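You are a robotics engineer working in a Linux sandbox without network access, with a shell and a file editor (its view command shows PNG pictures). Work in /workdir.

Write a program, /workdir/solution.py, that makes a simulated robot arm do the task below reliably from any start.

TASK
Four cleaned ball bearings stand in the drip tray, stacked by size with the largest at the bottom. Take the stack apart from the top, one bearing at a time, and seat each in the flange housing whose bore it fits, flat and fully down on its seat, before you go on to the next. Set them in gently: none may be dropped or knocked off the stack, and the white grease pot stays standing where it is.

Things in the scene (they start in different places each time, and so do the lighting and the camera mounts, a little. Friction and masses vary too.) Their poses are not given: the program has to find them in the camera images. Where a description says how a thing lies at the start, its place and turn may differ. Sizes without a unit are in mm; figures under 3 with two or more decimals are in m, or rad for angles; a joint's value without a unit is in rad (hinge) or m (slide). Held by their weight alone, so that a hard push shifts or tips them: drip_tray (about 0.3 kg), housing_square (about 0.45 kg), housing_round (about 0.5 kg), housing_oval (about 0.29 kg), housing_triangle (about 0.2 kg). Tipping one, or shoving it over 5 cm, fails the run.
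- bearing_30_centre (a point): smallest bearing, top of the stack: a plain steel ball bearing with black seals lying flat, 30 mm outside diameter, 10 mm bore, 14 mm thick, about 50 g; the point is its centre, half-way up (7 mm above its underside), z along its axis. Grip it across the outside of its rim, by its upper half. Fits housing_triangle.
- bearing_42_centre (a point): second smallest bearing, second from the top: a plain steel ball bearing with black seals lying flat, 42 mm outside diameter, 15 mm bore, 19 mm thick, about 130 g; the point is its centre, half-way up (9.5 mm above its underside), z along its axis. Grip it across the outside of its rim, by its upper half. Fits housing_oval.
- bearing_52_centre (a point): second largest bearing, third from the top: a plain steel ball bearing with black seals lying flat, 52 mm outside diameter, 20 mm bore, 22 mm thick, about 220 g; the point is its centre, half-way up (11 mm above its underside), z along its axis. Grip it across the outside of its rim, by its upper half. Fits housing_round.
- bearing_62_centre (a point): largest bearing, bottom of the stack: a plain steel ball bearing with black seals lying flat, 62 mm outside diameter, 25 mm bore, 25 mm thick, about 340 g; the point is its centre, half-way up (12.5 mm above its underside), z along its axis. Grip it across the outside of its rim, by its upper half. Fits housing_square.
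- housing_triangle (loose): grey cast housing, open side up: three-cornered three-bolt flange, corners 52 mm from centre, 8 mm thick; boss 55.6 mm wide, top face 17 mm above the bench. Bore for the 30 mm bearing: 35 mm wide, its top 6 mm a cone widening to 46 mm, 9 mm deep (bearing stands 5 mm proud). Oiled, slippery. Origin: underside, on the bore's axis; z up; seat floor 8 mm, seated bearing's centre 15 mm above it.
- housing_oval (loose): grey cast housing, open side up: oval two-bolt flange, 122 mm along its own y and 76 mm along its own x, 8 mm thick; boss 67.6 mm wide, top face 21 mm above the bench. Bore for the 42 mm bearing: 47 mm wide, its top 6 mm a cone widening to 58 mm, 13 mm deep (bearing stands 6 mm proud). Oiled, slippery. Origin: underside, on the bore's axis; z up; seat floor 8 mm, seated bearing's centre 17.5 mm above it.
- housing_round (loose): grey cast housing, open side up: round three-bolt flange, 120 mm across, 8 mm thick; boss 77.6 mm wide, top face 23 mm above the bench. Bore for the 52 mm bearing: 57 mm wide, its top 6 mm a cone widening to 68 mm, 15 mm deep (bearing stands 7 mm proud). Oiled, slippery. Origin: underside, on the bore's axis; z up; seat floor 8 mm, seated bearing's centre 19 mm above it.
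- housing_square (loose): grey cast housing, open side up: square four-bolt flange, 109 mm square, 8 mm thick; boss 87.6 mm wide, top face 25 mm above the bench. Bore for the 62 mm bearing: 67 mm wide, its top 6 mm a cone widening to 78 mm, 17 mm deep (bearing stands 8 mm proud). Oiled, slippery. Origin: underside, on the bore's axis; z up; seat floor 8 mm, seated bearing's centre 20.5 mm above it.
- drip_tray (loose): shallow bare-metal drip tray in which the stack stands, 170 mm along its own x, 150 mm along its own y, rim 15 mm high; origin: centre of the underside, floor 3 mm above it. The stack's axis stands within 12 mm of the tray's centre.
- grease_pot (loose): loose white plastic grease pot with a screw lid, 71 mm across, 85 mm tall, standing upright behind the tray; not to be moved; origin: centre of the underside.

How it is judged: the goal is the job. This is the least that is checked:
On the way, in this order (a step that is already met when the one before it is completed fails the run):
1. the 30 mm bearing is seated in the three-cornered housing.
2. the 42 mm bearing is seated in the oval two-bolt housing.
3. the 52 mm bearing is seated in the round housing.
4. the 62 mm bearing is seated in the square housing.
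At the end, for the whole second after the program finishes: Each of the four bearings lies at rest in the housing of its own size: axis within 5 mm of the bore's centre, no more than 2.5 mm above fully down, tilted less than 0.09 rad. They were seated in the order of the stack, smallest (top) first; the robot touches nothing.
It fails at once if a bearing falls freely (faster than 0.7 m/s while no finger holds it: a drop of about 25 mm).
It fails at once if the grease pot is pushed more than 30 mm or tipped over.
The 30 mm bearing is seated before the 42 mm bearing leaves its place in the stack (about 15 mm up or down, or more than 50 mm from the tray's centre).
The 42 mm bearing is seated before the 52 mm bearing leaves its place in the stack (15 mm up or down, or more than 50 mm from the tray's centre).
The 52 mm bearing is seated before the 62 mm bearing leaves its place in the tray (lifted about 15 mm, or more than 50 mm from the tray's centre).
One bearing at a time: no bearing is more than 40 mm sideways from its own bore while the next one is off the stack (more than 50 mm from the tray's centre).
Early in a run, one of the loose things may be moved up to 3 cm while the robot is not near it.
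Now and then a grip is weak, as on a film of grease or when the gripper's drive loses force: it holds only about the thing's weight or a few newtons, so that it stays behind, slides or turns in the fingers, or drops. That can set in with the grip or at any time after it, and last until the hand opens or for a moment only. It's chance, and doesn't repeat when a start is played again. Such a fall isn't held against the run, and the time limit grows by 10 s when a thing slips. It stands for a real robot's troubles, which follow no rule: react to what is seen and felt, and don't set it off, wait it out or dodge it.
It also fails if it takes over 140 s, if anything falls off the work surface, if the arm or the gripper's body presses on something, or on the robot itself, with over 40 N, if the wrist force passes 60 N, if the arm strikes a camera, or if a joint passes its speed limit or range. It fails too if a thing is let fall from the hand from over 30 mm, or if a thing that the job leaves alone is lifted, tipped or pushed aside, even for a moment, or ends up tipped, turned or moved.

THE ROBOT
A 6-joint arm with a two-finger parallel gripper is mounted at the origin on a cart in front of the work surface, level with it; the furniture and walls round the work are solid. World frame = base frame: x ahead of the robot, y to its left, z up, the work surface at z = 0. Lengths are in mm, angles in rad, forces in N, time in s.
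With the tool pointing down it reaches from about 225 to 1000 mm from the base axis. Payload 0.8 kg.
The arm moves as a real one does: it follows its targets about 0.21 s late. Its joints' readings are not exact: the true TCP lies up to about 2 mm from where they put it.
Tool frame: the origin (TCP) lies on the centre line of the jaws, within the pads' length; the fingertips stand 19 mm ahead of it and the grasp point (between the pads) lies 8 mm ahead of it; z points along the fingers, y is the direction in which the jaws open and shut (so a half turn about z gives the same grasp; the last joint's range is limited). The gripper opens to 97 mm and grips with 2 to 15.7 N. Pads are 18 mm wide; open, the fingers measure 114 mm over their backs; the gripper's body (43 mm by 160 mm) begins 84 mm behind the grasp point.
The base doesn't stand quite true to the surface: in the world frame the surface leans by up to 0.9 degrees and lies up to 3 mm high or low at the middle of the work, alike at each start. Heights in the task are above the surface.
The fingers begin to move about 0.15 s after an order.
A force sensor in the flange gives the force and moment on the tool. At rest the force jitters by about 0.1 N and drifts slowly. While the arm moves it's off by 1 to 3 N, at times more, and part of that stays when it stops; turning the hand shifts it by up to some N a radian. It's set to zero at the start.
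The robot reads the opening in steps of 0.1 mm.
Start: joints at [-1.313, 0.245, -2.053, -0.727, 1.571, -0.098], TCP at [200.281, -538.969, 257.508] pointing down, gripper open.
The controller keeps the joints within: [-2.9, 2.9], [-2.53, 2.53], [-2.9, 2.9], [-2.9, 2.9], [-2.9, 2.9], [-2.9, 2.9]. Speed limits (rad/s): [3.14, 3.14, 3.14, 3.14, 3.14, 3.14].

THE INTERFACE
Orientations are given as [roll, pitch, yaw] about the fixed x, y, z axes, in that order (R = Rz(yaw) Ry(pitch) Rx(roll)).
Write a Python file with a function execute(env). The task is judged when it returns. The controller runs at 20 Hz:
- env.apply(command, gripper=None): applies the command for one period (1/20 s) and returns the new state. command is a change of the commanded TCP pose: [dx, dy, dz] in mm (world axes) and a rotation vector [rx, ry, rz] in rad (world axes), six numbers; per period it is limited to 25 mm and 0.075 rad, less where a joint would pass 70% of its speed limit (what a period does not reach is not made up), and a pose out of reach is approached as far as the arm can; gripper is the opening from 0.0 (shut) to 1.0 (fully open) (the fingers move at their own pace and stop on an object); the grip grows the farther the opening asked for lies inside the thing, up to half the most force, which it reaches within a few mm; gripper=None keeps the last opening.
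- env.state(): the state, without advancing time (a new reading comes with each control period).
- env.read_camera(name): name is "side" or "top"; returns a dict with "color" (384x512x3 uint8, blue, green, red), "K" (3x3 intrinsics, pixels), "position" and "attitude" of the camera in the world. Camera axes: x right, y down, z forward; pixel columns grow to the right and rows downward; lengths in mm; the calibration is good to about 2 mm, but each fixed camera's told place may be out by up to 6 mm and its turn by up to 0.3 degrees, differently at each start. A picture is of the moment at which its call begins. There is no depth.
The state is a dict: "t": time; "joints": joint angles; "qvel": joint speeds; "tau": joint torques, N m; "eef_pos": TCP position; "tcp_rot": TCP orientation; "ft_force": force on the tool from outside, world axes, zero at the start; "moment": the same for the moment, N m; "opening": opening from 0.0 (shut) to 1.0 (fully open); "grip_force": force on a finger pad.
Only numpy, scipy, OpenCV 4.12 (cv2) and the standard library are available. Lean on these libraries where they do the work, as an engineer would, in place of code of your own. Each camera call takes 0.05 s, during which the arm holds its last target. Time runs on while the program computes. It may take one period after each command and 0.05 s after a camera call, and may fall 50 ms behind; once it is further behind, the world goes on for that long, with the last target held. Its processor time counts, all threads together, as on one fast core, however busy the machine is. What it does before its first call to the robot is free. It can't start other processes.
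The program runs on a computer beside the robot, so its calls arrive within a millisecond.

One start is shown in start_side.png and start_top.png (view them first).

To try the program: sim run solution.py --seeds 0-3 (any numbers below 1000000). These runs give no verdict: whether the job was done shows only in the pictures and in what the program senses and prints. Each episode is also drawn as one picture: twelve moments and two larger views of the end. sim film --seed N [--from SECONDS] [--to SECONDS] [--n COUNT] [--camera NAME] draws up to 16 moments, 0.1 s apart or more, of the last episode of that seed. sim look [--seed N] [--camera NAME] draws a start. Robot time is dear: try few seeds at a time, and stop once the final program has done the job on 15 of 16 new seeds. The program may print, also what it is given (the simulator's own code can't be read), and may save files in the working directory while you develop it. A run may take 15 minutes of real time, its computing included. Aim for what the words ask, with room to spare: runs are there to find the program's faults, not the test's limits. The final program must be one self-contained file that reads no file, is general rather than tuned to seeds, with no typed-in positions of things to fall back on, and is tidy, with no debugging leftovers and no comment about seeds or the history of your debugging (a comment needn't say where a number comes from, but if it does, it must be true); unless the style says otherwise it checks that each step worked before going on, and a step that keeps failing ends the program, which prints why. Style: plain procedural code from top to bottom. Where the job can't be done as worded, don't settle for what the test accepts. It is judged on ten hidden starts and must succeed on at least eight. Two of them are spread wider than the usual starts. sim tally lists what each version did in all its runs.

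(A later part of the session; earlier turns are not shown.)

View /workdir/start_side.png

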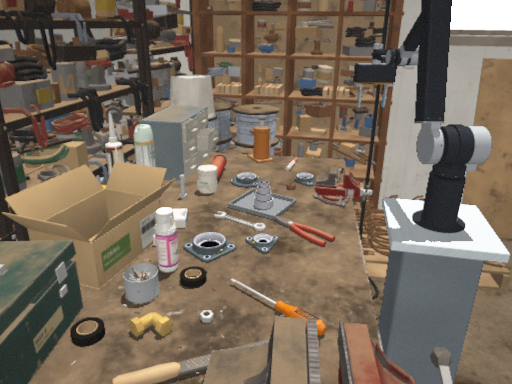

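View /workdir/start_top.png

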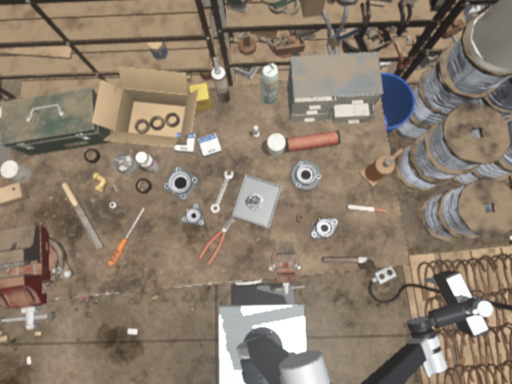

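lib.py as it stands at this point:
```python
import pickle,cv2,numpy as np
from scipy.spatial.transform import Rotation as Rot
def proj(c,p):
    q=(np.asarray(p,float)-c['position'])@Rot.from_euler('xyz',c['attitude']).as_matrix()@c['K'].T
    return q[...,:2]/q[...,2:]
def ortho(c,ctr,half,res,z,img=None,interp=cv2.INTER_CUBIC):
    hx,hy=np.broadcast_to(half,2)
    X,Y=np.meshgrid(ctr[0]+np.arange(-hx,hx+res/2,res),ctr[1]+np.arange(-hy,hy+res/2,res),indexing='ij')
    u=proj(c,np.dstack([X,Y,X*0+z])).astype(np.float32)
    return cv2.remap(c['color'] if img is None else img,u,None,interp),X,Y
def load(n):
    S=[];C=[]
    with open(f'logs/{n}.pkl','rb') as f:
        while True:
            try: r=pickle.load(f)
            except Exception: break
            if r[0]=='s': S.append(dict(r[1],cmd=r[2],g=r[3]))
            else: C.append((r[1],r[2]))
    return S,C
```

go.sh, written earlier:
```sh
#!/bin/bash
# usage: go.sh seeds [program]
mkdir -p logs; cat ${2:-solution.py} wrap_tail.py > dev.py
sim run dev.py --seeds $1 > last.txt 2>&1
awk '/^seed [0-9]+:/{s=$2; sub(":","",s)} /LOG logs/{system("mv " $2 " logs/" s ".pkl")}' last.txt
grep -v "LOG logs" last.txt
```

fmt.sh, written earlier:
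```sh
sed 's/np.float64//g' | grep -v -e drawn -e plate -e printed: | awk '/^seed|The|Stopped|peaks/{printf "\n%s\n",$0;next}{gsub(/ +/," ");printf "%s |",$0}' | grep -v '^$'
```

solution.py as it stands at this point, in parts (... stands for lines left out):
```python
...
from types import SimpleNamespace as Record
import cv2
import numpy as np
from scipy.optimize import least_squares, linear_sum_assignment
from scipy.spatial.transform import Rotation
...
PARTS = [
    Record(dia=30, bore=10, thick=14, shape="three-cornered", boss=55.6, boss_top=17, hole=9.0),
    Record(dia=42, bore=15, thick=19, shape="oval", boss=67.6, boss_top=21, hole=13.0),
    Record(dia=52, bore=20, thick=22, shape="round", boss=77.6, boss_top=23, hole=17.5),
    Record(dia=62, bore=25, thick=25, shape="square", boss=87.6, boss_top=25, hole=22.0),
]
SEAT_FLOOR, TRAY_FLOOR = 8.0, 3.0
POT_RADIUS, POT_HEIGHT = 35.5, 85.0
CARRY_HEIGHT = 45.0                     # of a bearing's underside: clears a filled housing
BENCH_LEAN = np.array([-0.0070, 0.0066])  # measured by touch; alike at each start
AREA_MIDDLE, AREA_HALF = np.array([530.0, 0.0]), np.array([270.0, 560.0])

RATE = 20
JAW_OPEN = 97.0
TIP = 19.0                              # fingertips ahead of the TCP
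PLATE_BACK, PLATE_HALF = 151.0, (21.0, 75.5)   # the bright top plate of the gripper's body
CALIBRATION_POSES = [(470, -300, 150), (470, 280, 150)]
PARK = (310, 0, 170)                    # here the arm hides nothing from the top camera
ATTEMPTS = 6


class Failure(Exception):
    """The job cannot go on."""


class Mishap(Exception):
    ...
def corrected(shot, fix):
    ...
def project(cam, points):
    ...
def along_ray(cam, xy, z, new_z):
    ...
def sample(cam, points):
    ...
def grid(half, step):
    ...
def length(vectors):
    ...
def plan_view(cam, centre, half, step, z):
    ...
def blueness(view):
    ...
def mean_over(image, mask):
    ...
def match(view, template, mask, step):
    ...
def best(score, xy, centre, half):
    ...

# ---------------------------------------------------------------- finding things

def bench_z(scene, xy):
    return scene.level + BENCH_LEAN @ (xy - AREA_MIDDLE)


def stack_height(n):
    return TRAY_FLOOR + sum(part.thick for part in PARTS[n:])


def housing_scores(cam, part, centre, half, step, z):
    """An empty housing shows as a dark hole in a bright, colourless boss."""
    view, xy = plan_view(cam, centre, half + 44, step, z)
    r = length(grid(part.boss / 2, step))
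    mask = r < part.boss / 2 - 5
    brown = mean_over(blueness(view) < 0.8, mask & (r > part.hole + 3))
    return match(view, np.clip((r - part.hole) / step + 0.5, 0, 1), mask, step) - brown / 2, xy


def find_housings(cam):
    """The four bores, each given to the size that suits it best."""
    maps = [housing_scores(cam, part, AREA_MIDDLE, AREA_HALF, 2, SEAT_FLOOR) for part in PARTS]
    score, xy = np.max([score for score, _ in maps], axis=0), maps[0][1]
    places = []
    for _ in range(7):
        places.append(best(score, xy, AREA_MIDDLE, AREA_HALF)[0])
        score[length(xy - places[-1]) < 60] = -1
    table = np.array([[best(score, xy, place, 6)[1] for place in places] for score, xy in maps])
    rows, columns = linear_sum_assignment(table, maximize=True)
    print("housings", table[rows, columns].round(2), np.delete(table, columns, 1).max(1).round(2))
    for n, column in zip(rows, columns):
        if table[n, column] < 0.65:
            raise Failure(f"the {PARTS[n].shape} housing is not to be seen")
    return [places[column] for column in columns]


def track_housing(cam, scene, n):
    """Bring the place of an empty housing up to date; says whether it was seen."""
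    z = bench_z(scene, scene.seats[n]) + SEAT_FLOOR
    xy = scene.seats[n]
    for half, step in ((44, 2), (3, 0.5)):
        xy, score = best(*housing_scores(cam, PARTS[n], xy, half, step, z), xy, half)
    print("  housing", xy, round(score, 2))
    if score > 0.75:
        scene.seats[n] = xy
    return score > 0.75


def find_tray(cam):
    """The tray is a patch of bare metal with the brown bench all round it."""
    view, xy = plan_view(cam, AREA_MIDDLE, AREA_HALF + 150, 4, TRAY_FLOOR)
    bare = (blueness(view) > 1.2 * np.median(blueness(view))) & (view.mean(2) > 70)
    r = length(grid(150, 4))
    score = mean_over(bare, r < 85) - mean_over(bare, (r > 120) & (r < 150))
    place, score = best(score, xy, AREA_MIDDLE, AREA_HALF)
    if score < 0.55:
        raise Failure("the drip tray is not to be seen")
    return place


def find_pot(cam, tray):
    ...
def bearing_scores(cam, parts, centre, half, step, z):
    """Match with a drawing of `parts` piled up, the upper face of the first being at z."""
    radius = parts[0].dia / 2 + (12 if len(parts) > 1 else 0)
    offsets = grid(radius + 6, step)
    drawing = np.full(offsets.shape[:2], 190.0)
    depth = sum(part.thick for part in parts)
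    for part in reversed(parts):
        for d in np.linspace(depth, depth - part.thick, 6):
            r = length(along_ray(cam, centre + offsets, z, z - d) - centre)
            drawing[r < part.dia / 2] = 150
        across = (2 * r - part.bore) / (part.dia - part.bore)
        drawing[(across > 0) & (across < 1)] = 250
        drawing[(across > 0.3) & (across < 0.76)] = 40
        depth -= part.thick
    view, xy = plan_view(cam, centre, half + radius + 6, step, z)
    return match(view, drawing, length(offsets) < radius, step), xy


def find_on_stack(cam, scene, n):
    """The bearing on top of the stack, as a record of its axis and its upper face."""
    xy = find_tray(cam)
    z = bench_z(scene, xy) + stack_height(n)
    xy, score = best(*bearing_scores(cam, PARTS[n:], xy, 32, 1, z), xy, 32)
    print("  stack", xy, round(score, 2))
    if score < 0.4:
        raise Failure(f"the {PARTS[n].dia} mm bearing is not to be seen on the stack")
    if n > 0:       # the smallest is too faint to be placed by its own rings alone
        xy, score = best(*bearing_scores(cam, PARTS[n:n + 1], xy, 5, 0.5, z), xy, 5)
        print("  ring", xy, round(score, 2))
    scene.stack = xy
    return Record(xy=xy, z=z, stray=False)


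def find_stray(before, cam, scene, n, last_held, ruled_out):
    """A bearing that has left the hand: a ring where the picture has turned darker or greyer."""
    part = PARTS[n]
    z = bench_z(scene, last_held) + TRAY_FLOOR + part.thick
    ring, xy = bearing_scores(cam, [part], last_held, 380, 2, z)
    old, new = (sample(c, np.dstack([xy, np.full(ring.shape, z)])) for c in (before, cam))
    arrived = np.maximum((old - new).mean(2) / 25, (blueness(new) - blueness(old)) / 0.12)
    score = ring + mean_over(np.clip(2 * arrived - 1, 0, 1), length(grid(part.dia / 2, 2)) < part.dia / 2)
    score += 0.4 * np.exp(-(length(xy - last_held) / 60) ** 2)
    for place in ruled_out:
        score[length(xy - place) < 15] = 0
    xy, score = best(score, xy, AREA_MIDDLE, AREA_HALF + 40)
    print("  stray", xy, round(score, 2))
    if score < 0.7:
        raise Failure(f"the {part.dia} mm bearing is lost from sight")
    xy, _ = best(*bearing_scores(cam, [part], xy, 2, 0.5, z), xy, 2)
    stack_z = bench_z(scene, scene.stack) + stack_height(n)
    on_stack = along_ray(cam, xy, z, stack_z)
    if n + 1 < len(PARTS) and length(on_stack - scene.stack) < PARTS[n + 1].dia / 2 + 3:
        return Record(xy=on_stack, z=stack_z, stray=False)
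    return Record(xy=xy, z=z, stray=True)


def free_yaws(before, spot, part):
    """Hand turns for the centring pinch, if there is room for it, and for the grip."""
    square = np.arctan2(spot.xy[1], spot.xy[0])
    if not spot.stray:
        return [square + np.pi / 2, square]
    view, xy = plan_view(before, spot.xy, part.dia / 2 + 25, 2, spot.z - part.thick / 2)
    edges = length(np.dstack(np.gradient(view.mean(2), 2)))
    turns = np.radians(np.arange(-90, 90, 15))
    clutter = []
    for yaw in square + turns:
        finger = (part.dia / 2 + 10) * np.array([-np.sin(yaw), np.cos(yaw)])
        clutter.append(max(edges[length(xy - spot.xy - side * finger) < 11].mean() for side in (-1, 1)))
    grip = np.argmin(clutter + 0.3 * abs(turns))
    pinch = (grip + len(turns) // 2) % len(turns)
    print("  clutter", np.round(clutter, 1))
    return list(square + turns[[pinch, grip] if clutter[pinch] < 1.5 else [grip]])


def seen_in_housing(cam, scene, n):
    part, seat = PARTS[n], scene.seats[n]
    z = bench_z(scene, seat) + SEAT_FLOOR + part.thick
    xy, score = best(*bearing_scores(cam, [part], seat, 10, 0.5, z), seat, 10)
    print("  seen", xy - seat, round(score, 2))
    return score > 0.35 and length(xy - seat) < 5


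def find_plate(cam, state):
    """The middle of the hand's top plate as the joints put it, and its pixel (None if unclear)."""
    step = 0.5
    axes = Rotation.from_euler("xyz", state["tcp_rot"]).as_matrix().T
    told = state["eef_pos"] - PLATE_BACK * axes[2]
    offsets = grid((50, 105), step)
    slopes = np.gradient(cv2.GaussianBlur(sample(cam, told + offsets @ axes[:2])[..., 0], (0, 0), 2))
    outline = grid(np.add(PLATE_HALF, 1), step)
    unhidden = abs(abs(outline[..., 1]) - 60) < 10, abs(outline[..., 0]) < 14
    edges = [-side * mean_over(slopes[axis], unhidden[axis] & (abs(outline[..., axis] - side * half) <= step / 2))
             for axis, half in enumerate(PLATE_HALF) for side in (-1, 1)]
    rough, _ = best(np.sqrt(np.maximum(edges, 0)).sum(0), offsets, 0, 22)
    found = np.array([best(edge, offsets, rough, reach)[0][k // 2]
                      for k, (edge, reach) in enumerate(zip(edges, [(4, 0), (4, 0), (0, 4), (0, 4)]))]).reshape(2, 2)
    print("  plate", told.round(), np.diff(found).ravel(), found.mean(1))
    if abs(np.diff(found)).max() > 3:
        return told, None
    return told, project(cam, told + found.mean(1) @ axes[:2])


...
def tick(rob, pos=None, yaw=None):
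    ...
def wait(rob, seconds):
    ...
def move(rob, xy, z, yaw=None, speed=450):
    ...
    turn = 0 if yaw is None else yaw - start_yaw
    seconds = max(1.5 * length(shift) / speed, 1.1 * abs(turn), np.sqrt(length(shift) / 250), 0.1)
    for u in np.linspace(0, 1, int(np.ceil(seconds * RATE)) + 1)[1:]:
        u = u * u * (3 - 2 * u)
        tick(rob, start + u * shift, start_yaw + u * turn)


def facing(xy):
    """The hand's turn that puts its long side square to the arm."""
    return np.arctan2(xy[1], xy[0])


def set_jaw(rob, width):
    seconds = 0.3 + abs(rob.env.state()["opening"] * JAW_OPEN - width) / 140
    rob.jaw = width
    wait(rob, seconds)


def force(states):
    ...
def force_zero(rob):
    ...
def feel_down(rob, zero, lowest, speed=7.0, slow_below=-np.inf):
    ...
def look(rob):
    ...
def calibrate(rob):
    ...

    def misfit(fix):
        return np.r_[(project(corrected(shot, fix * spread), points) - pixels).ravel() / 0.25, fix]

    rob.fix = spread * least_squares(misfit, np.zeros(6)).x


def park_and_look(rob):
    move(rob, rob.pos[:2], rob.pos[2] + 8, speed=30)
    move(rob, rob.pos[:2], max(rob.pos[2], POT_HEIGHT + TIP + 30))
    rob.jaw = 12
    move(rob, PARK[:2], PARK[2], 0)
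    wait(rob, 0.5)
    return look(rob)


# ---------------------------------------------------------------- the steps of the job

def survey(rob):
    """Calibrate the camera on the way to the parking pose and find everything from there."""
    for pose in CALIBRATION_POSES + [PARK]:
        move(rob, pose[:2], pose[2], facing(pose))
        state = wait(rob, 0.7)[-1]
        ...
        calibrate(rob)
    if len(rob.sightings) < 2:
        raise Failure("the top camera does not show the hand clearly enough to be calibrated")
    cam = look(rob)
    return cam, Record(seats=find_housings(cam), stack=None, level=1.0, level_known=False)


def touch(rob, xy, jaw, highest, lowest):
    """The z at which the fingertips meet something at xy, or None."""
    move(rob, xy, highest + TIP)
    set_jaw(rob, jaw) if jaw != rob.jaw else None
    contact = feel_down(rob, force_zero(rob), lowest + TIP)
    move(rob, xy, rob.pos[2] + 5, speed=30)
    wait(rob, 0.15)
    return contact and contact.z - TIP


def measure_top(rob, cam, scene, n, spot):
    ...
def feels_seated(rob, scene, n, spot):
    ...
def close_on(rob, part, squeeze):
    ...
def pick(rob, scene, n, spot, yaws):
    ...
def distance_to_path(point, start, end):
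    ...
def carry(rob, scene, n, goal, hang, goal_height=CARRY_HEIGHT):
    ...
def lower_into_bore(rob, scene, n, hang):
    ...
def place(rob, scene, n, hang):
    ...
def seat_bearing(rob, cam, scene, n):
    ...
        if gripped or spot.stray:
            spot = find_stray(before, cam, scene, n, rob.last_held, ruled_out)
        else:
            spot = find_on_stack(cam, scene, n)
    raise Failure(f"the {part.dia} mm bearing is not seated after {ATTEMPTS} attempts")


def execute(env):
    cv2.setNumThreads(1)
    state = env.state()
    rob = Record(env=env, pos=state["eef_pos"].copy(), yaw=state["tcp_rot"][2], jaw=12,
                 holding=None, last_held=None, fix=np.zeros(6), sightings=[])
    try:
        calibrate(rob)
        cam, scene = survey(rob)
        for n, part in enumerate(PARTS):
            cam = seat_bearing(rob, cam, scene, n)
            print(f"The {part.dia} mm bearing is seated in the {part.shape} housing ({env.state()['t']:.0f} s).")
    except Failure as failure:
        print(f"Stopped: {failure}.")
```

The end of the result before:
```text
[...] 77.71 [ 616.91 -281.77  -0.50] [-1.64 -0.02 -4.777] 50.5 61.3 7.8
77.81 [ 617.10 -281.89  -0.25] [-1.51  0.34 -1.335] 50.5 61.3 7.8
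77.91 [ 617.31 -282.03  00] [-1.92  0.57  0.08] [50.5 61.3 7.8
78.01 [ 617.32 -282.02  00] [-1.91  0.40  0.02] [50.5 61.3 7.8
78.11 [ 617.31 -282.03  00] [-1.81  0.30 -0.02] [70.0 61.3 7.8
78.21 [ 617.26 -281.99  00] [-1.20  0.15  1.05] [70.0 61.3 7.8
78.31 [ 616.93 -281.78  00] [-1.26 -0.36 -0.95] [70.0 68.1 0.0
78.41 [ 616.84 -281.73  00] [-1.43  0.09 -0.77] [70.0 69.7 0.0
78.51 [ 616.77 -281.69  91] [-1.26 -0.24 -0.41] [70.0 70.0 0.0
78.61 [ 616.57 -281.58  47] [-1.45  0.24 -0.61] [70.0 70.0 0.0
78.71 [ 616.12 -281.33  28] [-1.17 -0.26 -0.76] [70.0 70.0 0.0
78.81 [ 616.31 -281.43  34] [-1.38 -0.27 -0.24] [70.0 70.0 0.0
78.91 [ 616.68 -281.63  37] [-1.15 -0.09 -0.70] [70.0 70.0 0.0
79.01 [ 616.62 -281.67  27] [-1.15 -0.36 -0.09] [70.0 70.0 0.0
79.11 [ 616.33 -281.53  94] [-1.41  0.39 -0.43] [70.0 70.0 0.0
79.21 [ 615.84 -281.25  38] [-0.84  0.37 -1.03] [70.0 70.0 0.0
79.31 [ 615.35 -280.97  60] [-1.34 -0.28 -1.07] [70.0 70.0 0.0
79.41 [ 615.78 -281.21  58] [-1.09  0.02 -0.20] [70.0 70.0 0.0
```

```bash
cd /workdir; python3 - <<'E'
s=open('solution.py').read()
def rep(a,b,new):
    global s
    i=s.index(a); j=s.index(b,i) if b else len(s)
    s=s[:i]+new+s[j:]
rep("def housing_scores","def find_housings",'''def draw_face(drawing, r, part):
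    """Draw a bearing's steel rings and black seal; r is each pixel's distance from its axis."""
    across = (2 * r - part.bore) / (part.dia - part.bore)
    drawing[(across > 0) & (across < 1)] = 250
    drawing[(across > 0.28) & (across < 0.73)] = 40


def housing_scores(cam, part, centre, half, step, z, filled=False):
    """Match with a bright, colourless boss round a dark hole, or round its bearing."""
    view, xy = plan_view(cam, centre, half + 50, step, z)
    r = length(grid(part.boss / 2 + 6, step))
    if filled:
        drawing = np.select([r < part.bore / 2, r < part.dia / 2 + 2.5, r < part.boss / 2], [40, 130, 230], 140)
        draw_face(drawing, r, part)
        mask = r < part.boss / 2 + 4
    else:
        drawing = np.clip((r - part.hole) / step + 0.5, 0, 1)
        mask = r < part.boss / 2 - 5
    brown = mean_over(blueness(view) < 0.8, mask & (r > part.hole + 3))
    return match(view, drawing, mask, step) - brown / 2, xy


''')
rep("def track_housing","def find_tray",'''def track_housing(cam, scene, n):
    """Bring a housing's place up to date if it can be seen. Says whether its bearing is in it."""
    part, fits = PARTS[n], []
    for filled in (False, True):
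        xy = scene.seats[n]
        z = bench_z(scene, xy) + (part.boss_top + 3 if filled else SEAT_FLOOR)
        for half, step in ((44, 2), (3, 0.5)):
            xy, score = best(*housing_scores(cam, part, xy, half, step, z, filled), xy, half)
        fits.append(Record(xy=xy, score=score))
    empty, full = fits
    print("  housing", empty.xy, round(empty.score, 2), full.xy - empty.xy, round(full.score, 2))
    filled = full.score > max(0.55, empty.score - 0.12)
    if filled or empty.score > 0.78:
        scene.seats[n] = full.xy if filled else empty.xy
    return filled


''')
rep("        across = (2 * r - part.bore) / (part.dia - part.bore)\n        drawing","        depth -= part.thick","        draw_face(drawing, r, part)\n")
rep("def seen_in_housing","def find_plate","")
open('solution.py','w').write(s)
E
cat > v.py <<'E'
from lib import *
import solution as s,io,contextlib,time
np.set_printoptions(suppress=True,precision=2,linewidth=200)
for i in range(7):
    S,C=load(i)
    cams=[s.corrected(c,np.zeros(6)) for q,c in C if abs(q['eef_pos'][0]-310)<5]
    with contextlib.redirect_stdout(io.StringIO()): H=s.find_housings(cams[0])
    for n in range(4):
      for cam in (cams[0],cams[-1]):
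        sc=s.Record(seats=list(H),level=.3); f=io.StringIO(); t=time.time()
        with contextlib.redirect_stdout(f): r=s.track_housing(cam,sc,n)
        print(i,n,r,f.getvalue().strip(),end=' | ')
      print(round(time.time()-t,3))
E
python3 v.py
```

```text
0 0 False housing [360. 368.] 0.91 [0. 0.] 0.54 | 0 0 True housing [361.5 375. ] 0.54 [-1. -7.] 0.73 | 0.048
0 1 False housing [549.  275.5] 0.92 [0.  0.5] 0.55 | 0 1 True housing [553. 285.] 0.52 [-4.  -9.5] 0.72 | 0.053
0 2 False housing [ 567.5 -156. ] 0.96 [-0.5  1.5] 0.65 | 0 2 True housing [ 573. -162.] 0.49 [-5.  6.] 0.81 | 0.056
0 3 False housing [ 451.  -321.5] 0.96 [-0.5  3.5] 0.65 | 0 3 True housing [ 451. -330.] 0.45 [-0.5  8.5] 0.82 | 0.064
1 0 False housing [ 549.5 -192. ] 0.93 [0. 0.] 0.59 | 1 0 True housing [ 550.5 -190. ] 0.67 [-0.5 -1.5] 0.72 | 0.048
1 1 False housing [536. 383.] 0.94 [ 0.5 -2. ] 0.55 | 1 1 True housing [532.5 387. ] 0.49 [ 4. -4.] 0.7 | 0.055
1 2 False housing [361. 366.] 0.95 [ 0.5 -2.5] 0.63 | 1 2 True housing [357.5 366.5] 0.48 [4.  0.5] 0.78 | 0.054
1 3 False housing [ 445.  -272.5] 0.92 [0.5 0.5] 0.63 | 1 3 True housing [ 447.5 -285. ] 0.38 [-1.5 12. ] 0.79 | 0.058
2 0 False housing [ 633.5 -250.5] 0.92 [-1.  2.] 0.62 | 2 0 True housing [ 632.5 -249.5] 0.66 [-1.5  0.5] 0.73 | 0.043
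2 1 False housing [609.5 373. ] 0.82 [0. 2.] 0.6 | 2 1 True housing [617.5 385.5] 0.38 [ -8.5 -12. ] 0.6 | 0.055
2 2 False housing [ 447.  -197.5] 0.93 [0.5 3. ] 0.63 | 2 2 True housing [ 443.5 -203.5] 0.44 [3.5 6.5] 0.73 | 0.049
2 3 False housing [471. 323.] 0.86 [1. 3.] 0.62 | 2 3 True housing [475.5 337. ] 0.43 [ -4. -12.] 0.75 | 0.052
3 0 False housing [543. 396.] 0.91 [-0.5 -1. ] 0.54 | 3 0 True housing [541.5 396.5] 0.64 [-1.5  0. ] 0.73 | 0.043
3 1 False housing [ 513.  -387.5] 0.91 [0.  0.5] 0.51 | 3 1 True housing [ 510.5 -397. ] 0.5 [2.5 9.5] 0.66 | 0.055
3 2 False housing [369.5 261. ] 0.91 [-1.  0.] 0.54 | 3 2 True housing [365.5 273. ] 0.36 [  2.5 -11.5] 0.67 | 0.057
3 3 False housing [ 619. -286.] 0.94 [-1.5  2. ] 0.61 | 3 3 True housing [ 625. -295.] 0.38 [-6.  9.] 0.78 | 0.057
4 0 False housing [ 415.5 -186. ] 0.93 [0. 0.] 0.53 | 4 0 True housing [ 412.5 -184.5] 0.7 [0.5 0. ] 0.72 | 0.051
4 1 False housing [377.  236.5] 0.93 [-0.5  0. ] 0.51 | 4 1 True housing [374.5 246.5] 0.5 [ 0. -9.] 0.72 | 0.053
4 2 False housing [579.  358.5] 0.94 [ 0.  -0.5] 0.6 | 4 2 True housing [586.  368.5] 0.48 [ -7.  -10.5] 0.78 | 0.054
4 3 False housing [ 586.5 -284.5] 0.95 [-1.5  2.5] 0.61 | 4 3 True housing [ 590.5 -294. ] 0.42 [-4.   9.5] 0.8 | 0.063
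5 0 False housing [ 679.5 -212.5] 0.92 [-1.  0.] 0.54 | 5 0 True housing [ 654. -197.] 0.63 [-2.  -2.5] 0.71 | 0.05
5 1 False housing [469.5 277. ] 0.93 [-0.5  0. ] 0.51 | 5 1 False housing [469.5 277. ] 0.93 [-0.5  0. ] 0.51 | 0.05
5 2 False housing [569.  333.5] 0.95 [ 0.  -0.5] 0.57 | 5 2 False housing [569.  333.5] 0.95 [ 0.  -0.5] 0.57 | 0.059
5 3 False housing [ 479.5 -270. ] 0.93 [-0.5  0. ] 0.57 | 5 3 False housing [ 479.5 -270. ] 0.93 [-0.5  0. ] 0.57 | 0.055
6 0 False housing [ 422.5 -200.5] 0.91 [ 0.  -0.5] 0.52 | 6 0 True housing [ 422.5 -200. ] 0.59 [-1.5  1. ] 0.72 | 0.044
6 1 False housing [627. 266.] 0.9 [ 1.5 -0.5] 0.52 | 6 1 True housing [633. 277.] 0.49 [-8.5 -8.5] 0.69 | 0.057
6 2 False housing [464. 216.] 0.93 [ 0.  -0.5] 0.59 | 6 2 True housing [466.  227.5] 0.44 [ -3.  -10.5] 0.76 | 0.064
6 3 False housing [ 595.5 -270. ] 0.92 [-1.  2.] 0.59 | 6 3 True housing [ 603.5 -280. ] 0.4 [-6.5  9.5] 0.78 | 0.054
```

```bash
cd /workdir; python3 - <<'E'
s=open('solution.py').read()
def rep(a,b,new):
    global s
    i=s.index(a); j=s.index(b,i) if b else len(s)
    s=s[:i]+new+s[j:]
rep("def track_housing","def find_tray",'''def fit_housing(cam, scene, n, filled):
    """Place and score of the best match near where the housing was last seen."""
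    part, xy = PARTS[n], scene.seats[n]
    z = bench_z(scene, xy) + (part.boss_top + 3 if filled else SEAT_FLOOR)
    for half, step in ((44, 2), (3, 0.5)):
        xy, score = best(*housing_scores(cam, part, xy, half, step, z, filled), xy, half)
    print("  housing", filled, xy, round(score, 2))
    return xy, score


def track_housing(cam, scene, n):
    """Bring an empty housing's place up to date, unless it is hidden. Returns its score."""
    xy, score = fit_housing(cam, scene, n, filled=False)
    if score > 0.75:
        scene.seats[n] = xy
    return score


def looks_filled(cam, scene, n):
    """Whether the housing is seen with its bearing in it; keeps its place up to date."""
    xy, score = fit_housing(cam, scene, n, filled=True)
    filled = score > max(0.5, track_housing(cam, scene, n) - 0.11)
    if filled:
        scene.seats[n] = xy
    return filled


''')
rep("def find_on_stack","def find_plate",'''def find_on_stack(cam, scene, n):
    """The bearing on top of the stack: its axis and the z of its upper face."""
    xy = find_tray(cam)
    z = bench_z(scene, xy) + stack_height(n)
    xy, score = best(*bearing_scores(cam, PARTS[n:], xy, 32, 1, z), xy, 32)
    print("  stack", xy, round(score, 2))
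    if score < 0.35:
        raise Failure(f"the {PARTS[n].dia} mm bearing is not to be seen on the stack")
    if n > 0:       # the smallest is too faint to be placed by its own rings alone
        xy, score = best(*bearing_scores(cam, PARTS[n:n + 1], xy, 5, 0.5, z), xy, 5)
        print("  ring", xy, round(score, 2))
    scene.stack = xy
    return Record(xy=xy, z=z, where="stack")


def find_stray(before, cam, scene, n, last_held, ruled_out):
    """A bearing that has left the hand: a ring where the picture has turned darker or greyer."""
    part = PARTS[n]
    z = bench_z(scene, last_held) + TRAY_FLOOR + part.thick
    ring, xy = bearing_scores(cam, [part], last_held, 380, 2, z)
    old, new = (sample(c, np.dstack([xy, np.full(ring.shape, z)])) for c in (before, cam))
    arrived = np.maximum((old - new).mean(2) / 25, (blueness(new) - blueness(old)) / 0.12)
    score = ring + mean_over(np.clip(2 * arrived - 1, 0, 1), length(grid(part.dia / 2, 2)) < part.dia / 2)
    score += 0.4 * np.exp(-(length(xy - last_held) / 60) ** 2)
    for place in ruled_out:
        score[length(xy - along_ray(cam, place.xy, place.z, z)) < 15] = 0
    xy, score = best(score, xy, AREA_MIDDLE, AREA_HALF + 40)
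    print("  stray", xy, round(score, 2))
    if score < 0.6:
        raise Failure(f"the {part.dia} mm bearing is lost from sight")
    xy, _ = best(*bearing_scores(cam, [part], xy, 2, 0.5, z), xy, 2)
    stack_z = bench_z(scene, scene.stack) + stack_height(n)
    on_stack = along_ray(cam, xy, z, stack_z)
    if n + 1 < len(PARTS) and length(on_stack - scene.stack) < PARTS[n + 1].dia / 2 + 1:
        return Record(xy=on_stack, z=stack_z, where="stack")
    return Record(xy=xy, z=z, where="astray")


def free_yaws(before, spot, part):
    """Hand turns for the centring pinch, if there is room for it, and for the grip."""
    square = facing(spot.xy)
    if spot.where != "astray":
        return [square + np.pi / 2, square]
    # The jaws should close along whatever the bearing lies against or leans on.
    view, xy = plan_view(before, spot.xy, part.dia / 2 + 25, 2, spot.z - part.thick / 2)
    edges = length(np.dstack(np.gradient(view.mean(2), 2)))
    turns = np.radians(np.arange(-90, 90, 15))
    clutter = []
    for yaw in square + turns:
        across, along = np.moveaxis((xy - spot.xy) @ Rotation.from_euler("z", yaw).as_matrix()[:2, :2], 2, 0)
        lane = (abs(across) < 11) & (abs(along) < part.dia / 2 + 20)
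        clutter.append(max(edges[lane & (side * along > part.dia / 4)].mean() for side in (-1, 1)))
    grip = np.argmin(clutter + 0.3 * abs(turns))
    pinch = (grip + len(turns) // 2) % len(turns)
    print("  clutter", np.round(clutter, 1))
    return list(square + turns[[pinch, grip] if clutter[pinch] < 1.5 else [grip]])


''')
rep("def facing","def set_jaw",'''def rise(rob, height=CLEAR):
    """Lift the hand and wait for it to follow: the joints stick for some mm when they reverse."""
    z = rob.env.state()["eef_pos"][2] + height
    move(rob, rob.pos[:2], z, speed=60 + 2 * height)
    for _ in range(RATE):
        if tick(rob)["eef_pos"][2] > z - 5:
            break


''')
s=s.replace('''def stack_height(n):''','''def facing(xy):
    """The hand's turn that puts its long side square to the arm."""
    return np.arctan2(xy[1], xy[0])


def stack_height(n):''')
s=s.replace('''ATTEMPTS = 6''','''CLEAR = 14.0                            # the least lift that surely frees the hand
TRAVEL_Z = POT_HEIGHT + TIP + 25        # of the TCP, when the hand is empty
FIRM_GRIP = 6.0                         # N on a pad; a sound grip gives nearly 8
ATTEMPTS = 6''')
rep("def park_and_look","# ---------------------------------------------------------------- the steps",'''def park_and_look(rob):
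    rise(rob, max(TRAVEL_Z - rob.env.state()["eef_pos"][2], CLEAR))
    rob.jaw = 12
    move(rob, PARK[:2], PARK[2], 0)
    wait(rob, 0.45)
    return look(rob)


''')
rep("def touch(","def execute",'''def touch(rob, xy, highest, lowest):
    """The z at which the fingertips meet something at xy, or None."""
    move(rob, xy, highest + TIP)
    contact = feel_down(rob, force_zero(rob), lowest + TIP, speed=9)
    rise(rob)
    return contact and contact.z - TIP


def measure_top(rob, cam, scene, n, spot):
    """Find the bearing's upper face by touch and correct its place for the parallax."""
    part = PARTS[n]
    bench = bench_z(scene, spot.xy)
    if spot.where == "astray":
        z = touch(rob, spot.xy, bench + PARTS[-1].boss_top + part.thick + 12, bench + part.thick - 4)
    else:
        z = touch(rob, spot.xy, spot.z + (18 if spot.where == "housing" else 11), spot.z - 7)
    print("  top", z and z - bench)
    if z is None:
        return False
    if not scene.level_known:
        scene.level += z - spot.z
        scene.level_known = True
    spot.xy, spot.z = along_ray(cam, spot.xy, spot.z, z), z
    return True


def feels_seated(rob, part, spot):
    """Compare the touched face of a bearing in its housing with the top of the boss."""
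    set_jaw(rob, part.dia + 16)
    boss_z = touch(rob, spot.xy, spot.z + 8, spot.z - proud(part) - 3)
    print("  proud", boss_z and spot.z - boss_z)
    return boss_z is not None and abs(spot.z - boss_z - proud(part)) < 1.2


def close_on(rob, part, squeeze):
    """Close the fingers slowly on the rim, check that it is the right one, and return the pad's force."""
    for jaw in np.arange(rob.jaw, part.dia - squeeze, -1.5):
        rob.jaw = jaw
        tick(rob)
    state = wait(rob, 0.3)[-1]
    width = state["opening"] * JAW_OPEN
    print("  grip", round(width, 1), round(state["grip_force"], 1))
    if not part.dia - 3 < width < part.dia + 5:
        set_jaw(rob, min(width + 14, JAW_OPEN))
        raise Mishap(f"the fingers closed to {width:.0f} mm")
    return state["grip_force"]


def pick(rob, scene, n, spot, yaws):
    """Centre and grip the bearing. Returns how far its underside hangs below the TCP."""
    part = PARTS[n]
    depth = proud(part) - 0.7           # so that the fingertips stay clear of the boss
    if spot.where == "astray" and spot.z - bench_z(scene, spot.xy) > part.thick + TRAY_FLOOR + 2:
        depth = part.thick / 2          # it leans on something, and its high side was touched
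    set_jaw(rob, part.dia + 20)
    move(rob, spot.xy, spot.z + TIP + 5)
    contact = feel_down(rob, force_zero(rob), spot.z + TIP - depth, speed=12)
    if contact:
        depth = spot.z + TIP - contact.z
        if depth < proud(part) - 2:
            raise Mishap("a finger came down on something")
    elif len(yaws) > 1:
        close_on(rob, part, 5)
        set_jaw(rob, part.dia + 14)
        move(rob, spot.xy, rob.pos[2], yaws[1])
        wait(rob, 0.2)
    track_housing(look(rob), scene, n)
    for _ in range(3):
        if close_on(rob, part, 12) > FIRM_GRIP:
            rob.holding = part.dia
            return TIP - depth + part.thick
        print(f"The grip on the {part.dia} mm bearing feels weak; gripping again.")
        set_jaw(rob, part.dia + 10)
    raise Mishap("the grip stays weak")


def distance_to_path(point, start, end):
    return length(np.linspace(start, end, 100) - point).min()


def carry(rob, scene, n, goal, hang):
    """Take the held bearing to above the goal, no higher than the things on the way demand."""
    start = rob.pos[:2]
    bench = max(bench_z(scene, start), bench_z(scene, goal))
    lying = rob.env.state()["eef_pos"][2] - hang - bench
    arrive = CARRY_HEIGHT
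    if distance_to_path(scene.stack, start, goal) < 90 and lying < stack_height(n + 1) - 8:
        arrive = max(arrive, stack_height(n + 1) + CLEAR)
    if distance_to_path(scene.pot, start, goal) < POT_RADIUS + 65:
        arrive = POT_HEIGHT + CLEAR
    rise(rob, max(arrive - lying, CLEAR))
    move(rob, goal, bench + arrive + hang, facing(goal), speed=300)


def lower_into_bore(rob, scene, n, hang):
    """Lower the bearing, shifting it if the cone pushes it aside. Returns its height above the seat."""
    part, xy = PARTS[n], scene.seats[n]
    seated_z = bench_z(scene, xy) + SEAT_FLOOR + hang
    bore_depth = part.boss_top - SEAT_FLOOR
    for shifts_left in (3, 2, 1, 0):
        move(rob, xy, seated_z + bore_depth + 8, speed=150)
        contact = feel_down(rob, force_zero(rob), seated_z - 8, speed=10, slow_below=seated_z + 2)
        if contact is None:
            return np.inf
        gap, sideways = contact.z - seated_z, contact.push[:2]
        print("  contact", rob.pos[:2].round(1), round(gap, 2), contact.push.round(1))
        if gap < 1.5 or length(sideways) < 0.45 * contact.push[2] or not shifts_left:
            return gap
        up_the_cone = np.clip(gap - (bore_depth - 6), 0, 6)
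        xy = xy + (2 + 0.8 * up_the_cone) * sideways / length(sideways)
        rise(rob)


def place(rob, scene, n, hang):
    """Set the held bearing in its housing and let go. Says whether it was felt to be fully down."""
    part = PARTS[n]
    for _ in range(3):
        carry(rob, scene, n, scene.seats[n], hang)
        gap = lower_into_bore(rob, scene, n, hang)
        if gap < part.boss_top - SEAT_FLOOR - 2:
            wait(rob, 0.15)
            rob.holding, rob.last_held = None, rob.pos[:2]
            set_jaw(rob, part.dia + 9)
            rise(rob)
            return abs(gap) < 1.5
        print(f"The {part.dia} mm bearing missed its bore; looking for the housing again.")
        carry(rob, scene, n, scene.stack, hang)
        wait(rob, 0.4)
        track_housing(look(rob), scene, n)
    raise Failure(f"the {part.dia} mm bearing will not go into the {part.shape} housing")


def seat_bearing(rob, cam, scene, n):
    """Move bearing n from the stack to its seat. Returns the picture that shows it there."""
    part = PARTS[n]
    spot = find_on_stack(cam, scene, n)
    scene.pot = find_pot(cam, scene.stack)
    track_housing(cam, scene, n)
    before, ruled_out, handled = cam, [], False
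    for attempt in range(ATTEMPTS):
        by_touch = attempt > 0 or not scene.level_known
        yaws = free_yaws(before, spot, part)
        rob.last_held, down = spot.xy, False
        try:
            rob.jaw = 0.4 * part.dia if by_touch else part.dia + 20
            move(rob, spot.xy, TRAVEL_Z, yaws[0])
            if by_touch and not measure_top(rob, cam, scene, n, spot):
                ruled_out.append(spot)
                raise Mishap("the fingertips met nothing where it was seen")
            down = spot.where == "housing" and feels_seated(rob, part, spot)
            if not down:
                handled = True
                down = place(rob, scene, n, pick(rob, scene, n, spot, yaws))
        except Mishap as mishap:
            print(f"The {part.dia} mm bearing, at {rob.env.state()['t']:.1f} s: {mishap}.")
        cam = park_and_look(rob)
        if looks_filled(cam, scene, n):
            if down:
                return cam
            seat = scene.seats[n]
            spot = Record(xy=seat, z=bench_z(scene, seat) + SEAT_FLOOR + part.thick, where="housing")
        elif handled:
            spot = find_stray(before, cam, scene, n, rob.last_held, ruled_out)
        else:
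            before, spot, ruled_out = cam, find_on_stack(cam, scene, n), []
    raise Failure(f"the {part.dia} mm bearing is not seated after {ATTEMPTS} attempts")


''')
s=s.replace('''def stack_height(n):''','''def proud(part):
    """How far a seated bearing stands above its housing's boss."""
    return SEAT_FLOOR + part.thick - part.boss_top


def stack_height(n):''')
s=s.replace('''    seconds = 0.3 + abs(rob.env.state()["opening"] * JAW_OPEN - width) / 140
    rob.jaw = width
    wait(rob, seconds)''','''    travel = abs(rob.env.state()["opening"] * JAW_OPEN - width)
    rob.jaw = width
    if travel > 1:
        wait(rob, 0.3 + travel / 140)''').replace("level=1.0","level=0.0")
open('solution.py','w').write(s)
E
python3 -m pyflakes solution.py 2>/dev/null; python3 -c "import solution" && ./go.sh 5 | sh fmt.sh
```

```text
seed 5: ran (83.12 s, 0.37 s of it while the program computed)
  peaks (forces smoothed over 0.04 s; joint_speed as a share of its limit): {'wrist_N': 7.08, 'joint_speed': 0.42}
 housings [0.91 0.93 0.95 0.92] [0.84 0.67 0.74 0.73] | stack [571. -19.] 0.81 | housing False [ 681. -213.5] 0.92 | top 83.28521890679609 | grip 29.0 7.8 | housing False [ 681. -213.5] 0.92 | grip 29.0 7.8 | contact [ 681. -213.5] -0.3 [-1.3 -0.5 3.8] | housing True [ 679.5 -213. ] 0.76 | housing False [ 680. -213.5] 0.67 |
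    The 30 mm bearing is seated in the three-cornered housing (28 s).
 stack [571. -19.] 0.65 | ring [570. -19.] 0.65 | housing False [470. 276.5] 0.93 | grip 41.1 7.9 | housing False [470. 276.5] 0.93 | grip 41.1 7.8 | contact [470. 276.5] 0.26 [-0.4 -0.1 5.7] | housing True [469. 277.5] 0.72 | housing False [469. 276.5] 0.56 |
    The 42 mm bearing is seated in the oval housing (45 s).
 stack [572. -19.] 0.66 | ring [572. -19.] 0.78 | housing False [569.5 333.5] 0.95 | grip 51.5 7.8 | housing False [569.5 333.5] 0.95 | grip 51.5 7.8 | contact [569.5 333.5] 0.14 [-1.1 0.2 4.7] | housing True [570. 334.] 0.74 | housing False [575.5 345.5] 0.48 |
    The 52 mm bearing is seated in the round housing (64 s).
 stack [570. -17.] 0.82 | ring [570. -17.5] 0.83 | housing False [ 480.5 -271.5] 0.93 | grip 61.6 7.8 | housing False [ 480.5 -271.5] 0.93 | grip 61.5 7.8 | contact [ 480.5 -271.5] 0.01 [-0.5 -0.2 5.2] | housing True [ 480.5 -272. ] 0.77 | housing False [ 489. -279.] 0.45 |
    The 62 mm bearing is seated in the square housing (82 s).
1 run |
```

```bash
cd /workdir; cat > stage.py <<'E'

_carry, _seat_bearing = carry, seat_bearing
_done = set()
def seat_bearing(rob, cam, scene, n):
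    if n > max(PLAN): raise Failure('end of staged test')
    scene.cam0 = cam
    return _seat_bearing(rob, cam, scene, n)
def carry(rob, scene, n, goal, hang):
    if n in _done or n not in PLAN: return _carry(rob, scene, n, goal, hang)
    _done.add(n); kind, d = PLAN[n]; part = PARTS[n]
    u = (goal - scene.stack) / length(goal - scene.stack)
    if kind == 'error':
        scene.seats[n] = goal + d
        return _carry(rob, scene, n, scene.seats[n], hang)
    if kind == 'stack': xy = scene.stack + d * u
    if kind == 'seat': xy = goal - d * u
    if kind == 'rim':
        ray = scene.stack + np.arange(50, 160)[:, None] * u
        v = sample(scene.cam0, np.c_[ray, np.full(len(ray), 14.)][None])[0]
        xy = ray[np.argmax(blueness(v) < .8)] + (d - 1) * u
    rise(rob, max(16, 60 + hang - rob.pos[2]))
    move(rob, xy, rob.pos[2], facing(xy), 200)
    c = feel_down(rob, force_zero(rob), hang - 8, speed=14)
    print('STAGED', kind, d, xy.round(1), 'underside', round(c.z - hang - bench_z(scene, xy), 1), 't', round(rob.env.state()['t'], 1))
    rob.holding = None; rob.last_held = xy - 15 * u
    set_jaw(rob, part.dia + 12)
    raise Mishap('staged')
E
st(){ (cat solution.py; echo "PLAN=$2"; cat stage.py) > staged.py; ./go.sh $1 staged.py | sh fmt.sh; }
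declare -f st > st.sh
st 8 "{0:('stack',52),1:('rim',10)}"; st 9 "{0:('seat',90),1:('seat',24)}"; st 10 "{0:('stack',11),1:('error',(4,-4)),2:('error',(-15,15))}"
```

```text
seed 8: ran (102.28 s, 0.43 s of it while the program computed)
  peaks (forces smoothed over 0.04 s; joint_speed as a share of its limit): {'wrist_N': 12.86, 'joint_speed': 0.54}
 housings [0.92 0.93 0.96 0.96] [0.85 0.59 0.71 0.7 ] | stack [638. -91.] 0.77 | housing False [549. 309.] 0.93 | top 83.15721661285677 | grip 29.0 7.9 | housing False [549. 309.] 0.93 | grip 29.1 7.8 | STAGED stack 52 [626.7 -40.2] underside 17.4 t 25.6 |
    The 30 mm bearing, at 26.0 s: staged.
 housing True [548.5 308. ] 0.55 | housing False [549. 309.] 0.93 | stray [627.96401301 -42.88320456] 1.96 | clutter [0.4 0.4 0.7 1.8 2.9 4. 4.3 4.9 5. 4.4 3.1 1.2] | top 17.00124269674386 | housing False [549. 309.] 0.93 | grip 29.7 0.9 |
    The grip on the 30 mm bearing feels weak; gripping again.
 grip 29.0 7.8 | contact [549. 309.] -0.3 [0. 0.4 5.5] | housing True [546. 312.] 0.76 | housing False [548. 317.5] 0.59 |
    The 30 mm bearing is seated in the three-cornered housing (51 s).
 stack [638. -94.] 0.72 | ring [638. -94.] 0.73 | housing False [ 519.5 -403.5] 0.94 | grip 41.0 7.9 | housing False [ 519.5 -403.5] 0.95 | grip 41.1 7.8 | STAGED rim 10 [ 607.2 -174.3] underside 12.9 t 65.8 |
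    The 42 mm bearing, at 66.2 s: staged.
 housing True [ 519. -403.5] 0.52 | housing False [ 519.5 -403.5] 0.94 | stray [ 602.61300693 -182.30611271] 1.91 | clutter [1.2 2.8 4.2 4.4 3.9 3.5 3.4 3.6 4.3 3.7 2.3 1.3] | top 28.559734006861007 | housing False [ 519.5 -403.5] 0.94 | grip 41.0 7.8 | contact [ 519.5 -403.5] 6.81 [ 0.1 -0. 2.9] | housing True [ 519.5 -403. ] 0.68 | housing False [ 524. -402.5] 0.48 | top 27.16716120197752 | proud 6.292615808419072 | housing True [ 519.5 -402.5] 0.7 | housing False [ 520.5 -400.5] 0.54 |
    The 42 mm bearing is seated in the oval housing (101 s).
    Stopped: end of staged test.
1 run |
seed 9: ran (106.85 s, 0.25 s of it while the program computed)
  peaks (forces smoothed over 0.04 s; joint_speed as a share of its limit): {'wrist_N': 12.23, 'joint_speed': 0.51}
 housings [0.92 0.9 0.93 0.94] [0.47 0.55 0.62 0.69] | stack [580. 18.] 0.79 | housing False [ 429.5 -224. ] 0.93 | top 83.29580932689711 | grip 29.0 7.9 | housing False [ 429.5 -224. ] 0.93 | grip 29.0 7.8 | STAGED seat 90 [ 477. -147.6] underside 0.0 t 28.0 |
    The 30 mm bearing, at 28.4 s: staged.
 housing True [ 430. -223.5] 0.57 | housing False [ 429.5 -224. ] 0.93 | stray [ 474.95103797 -146.83620472] 1.57 | clutter [0.5 0.5 0.5 0.5 0.4 0.3 0.4 0.4 0.4 0.5 0.5 0.5] | top 14.078269537901532 | grip 29.0 7.9 | housing False [ 431.5 -223.5] 0.65 | grip 29.0 7.8 | contact [ 429.5 -224. ] 0.11 [-0.8 0.5 5. ] | housing True [ 428. -223.] 0.66 | housing False [ 424.5 -223.5] 0.52 |
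    The 30 mm bearing is seated in the three-cornered housing (54 s).
 stack [580. 18.] 0.49 | ring [579. 18.5] 0.61 | housing False [588.5 377. ] 0.91 | grip 41.1 7.8 | housing False [588.5 377. ] 0.92 | grip 41.3 7.9 | STAGED seat 24 [587.9 353. ] underside 21.0 t 69.5 |
    The 42 mm bearing, at 69.9 s: staged.
 housing True [589.5 368.5] 0.3 | housing False [588.5 378.5] 0.48 | stray [591.46688986 358.01368595] 1.47 | clutter [ 6.9 8.3 9.8 10.9 11.4 10.8 10.1 9.4 10.1 10.4 9.2 7.7] | top 39.970623889143766 | housing False [626.5 408. ] 0.48 | grip 41.5 7.8 | contact [588.5 377. ] 3.63 [-0.8 -0.6 4.3] | housing True [587.5 376.5] 0.7 | housing False [585. 378.] 0.56 | top 27.03792225415883 | proud 6.087733508768629 | housing True [588. 376.] 0.68 | housing False [596.5 384. ] 0.52 |
    The 42 mm bearing is seated in the oval housing (106 s).
    Stopped: end of staged test.
1 run |
seed 10: ran (89.23 s, 0.43 s of it while the program computed)
  peaks (forces smoothed over 0.04 s; joint_speed as a share of its limit): {'wrist_N': 9.11, 'joint_speed': 0.42}
 housings [0.92 0.92 0.94 0.94] [0.78 0.55 0.7 0.72] | stack [563. 24.] 0.76 | housing False [ 457.5 -282. ] 0.92 | top 83.26987186429777 | grip 29.1 7.8 | housing False [ 457.5 -282. ] 0.92 | grip 29.0 7.8 | STAGED stack 11 [559.4 13.6] underside 68.9 t 21.9 |
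    The 30 mm bearing, at 22.3 s: staged.
 housing True [ 457. -281.5] 0.56 | housing False [ 457.5 -282. ] 0.92 | stray [570.3037723 15.78155759] 1.22 | top 83.05084006736537 | grip 29.1 7.8 | housing False [ 457.5 -282. ] 0.92 | grip 29.0 7.8 | contact [ 457.5 -282. ] 0.09 [-0. -0.1 5.8] | housing True [ 457. -281.] 0.75 | housing False [ 457. -280.5] 0.64 |
    The 30 mm bearing is seated in the three-cornered housing (45 s).
 stack [563. 25.] 0.68 | ring [562.5 25. ] 0.73 | housing False [ 520.5 -183. ] 0.93 | grip 41.3 7.8 | housing False [ 520.5 -183. ] 0.93 | grip 41.1 7.8 | contact [ 524.5 -187. ] 0.05 [-0.9 0.3 3.7] | housing True [ 523.5 -185.5] 0.69 | housing False [ 529. -184.5] 0.56 |
    The 42 mm bearing is seated in the oval housing (62 s).
 stack [563. 25.] 0.76 | ring [563.5 25. ] 0.81 | housing False [613. 356.5] 0.95 | grip 51.0 7.9 | housing False [613. 357.] 0.95 | grip 51.5 7.8 | contact [598. 372.] 15.08 [-0.9 -0.8 5. ] |
    The 52 mm bearing missed its bore; looking for the housing again.
 housing False [613. 356.5] 0.95 | contact [613. 356.5] 0.07 [-0.9 0. 4.3] | housing True [612.5 357.5] 0.74 | housing False [612.5 367.5] 0.44 |
    The 52 mm bearing is seated in the round housing (88 s).
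    Stopped: end of staged test.
1 run |
```

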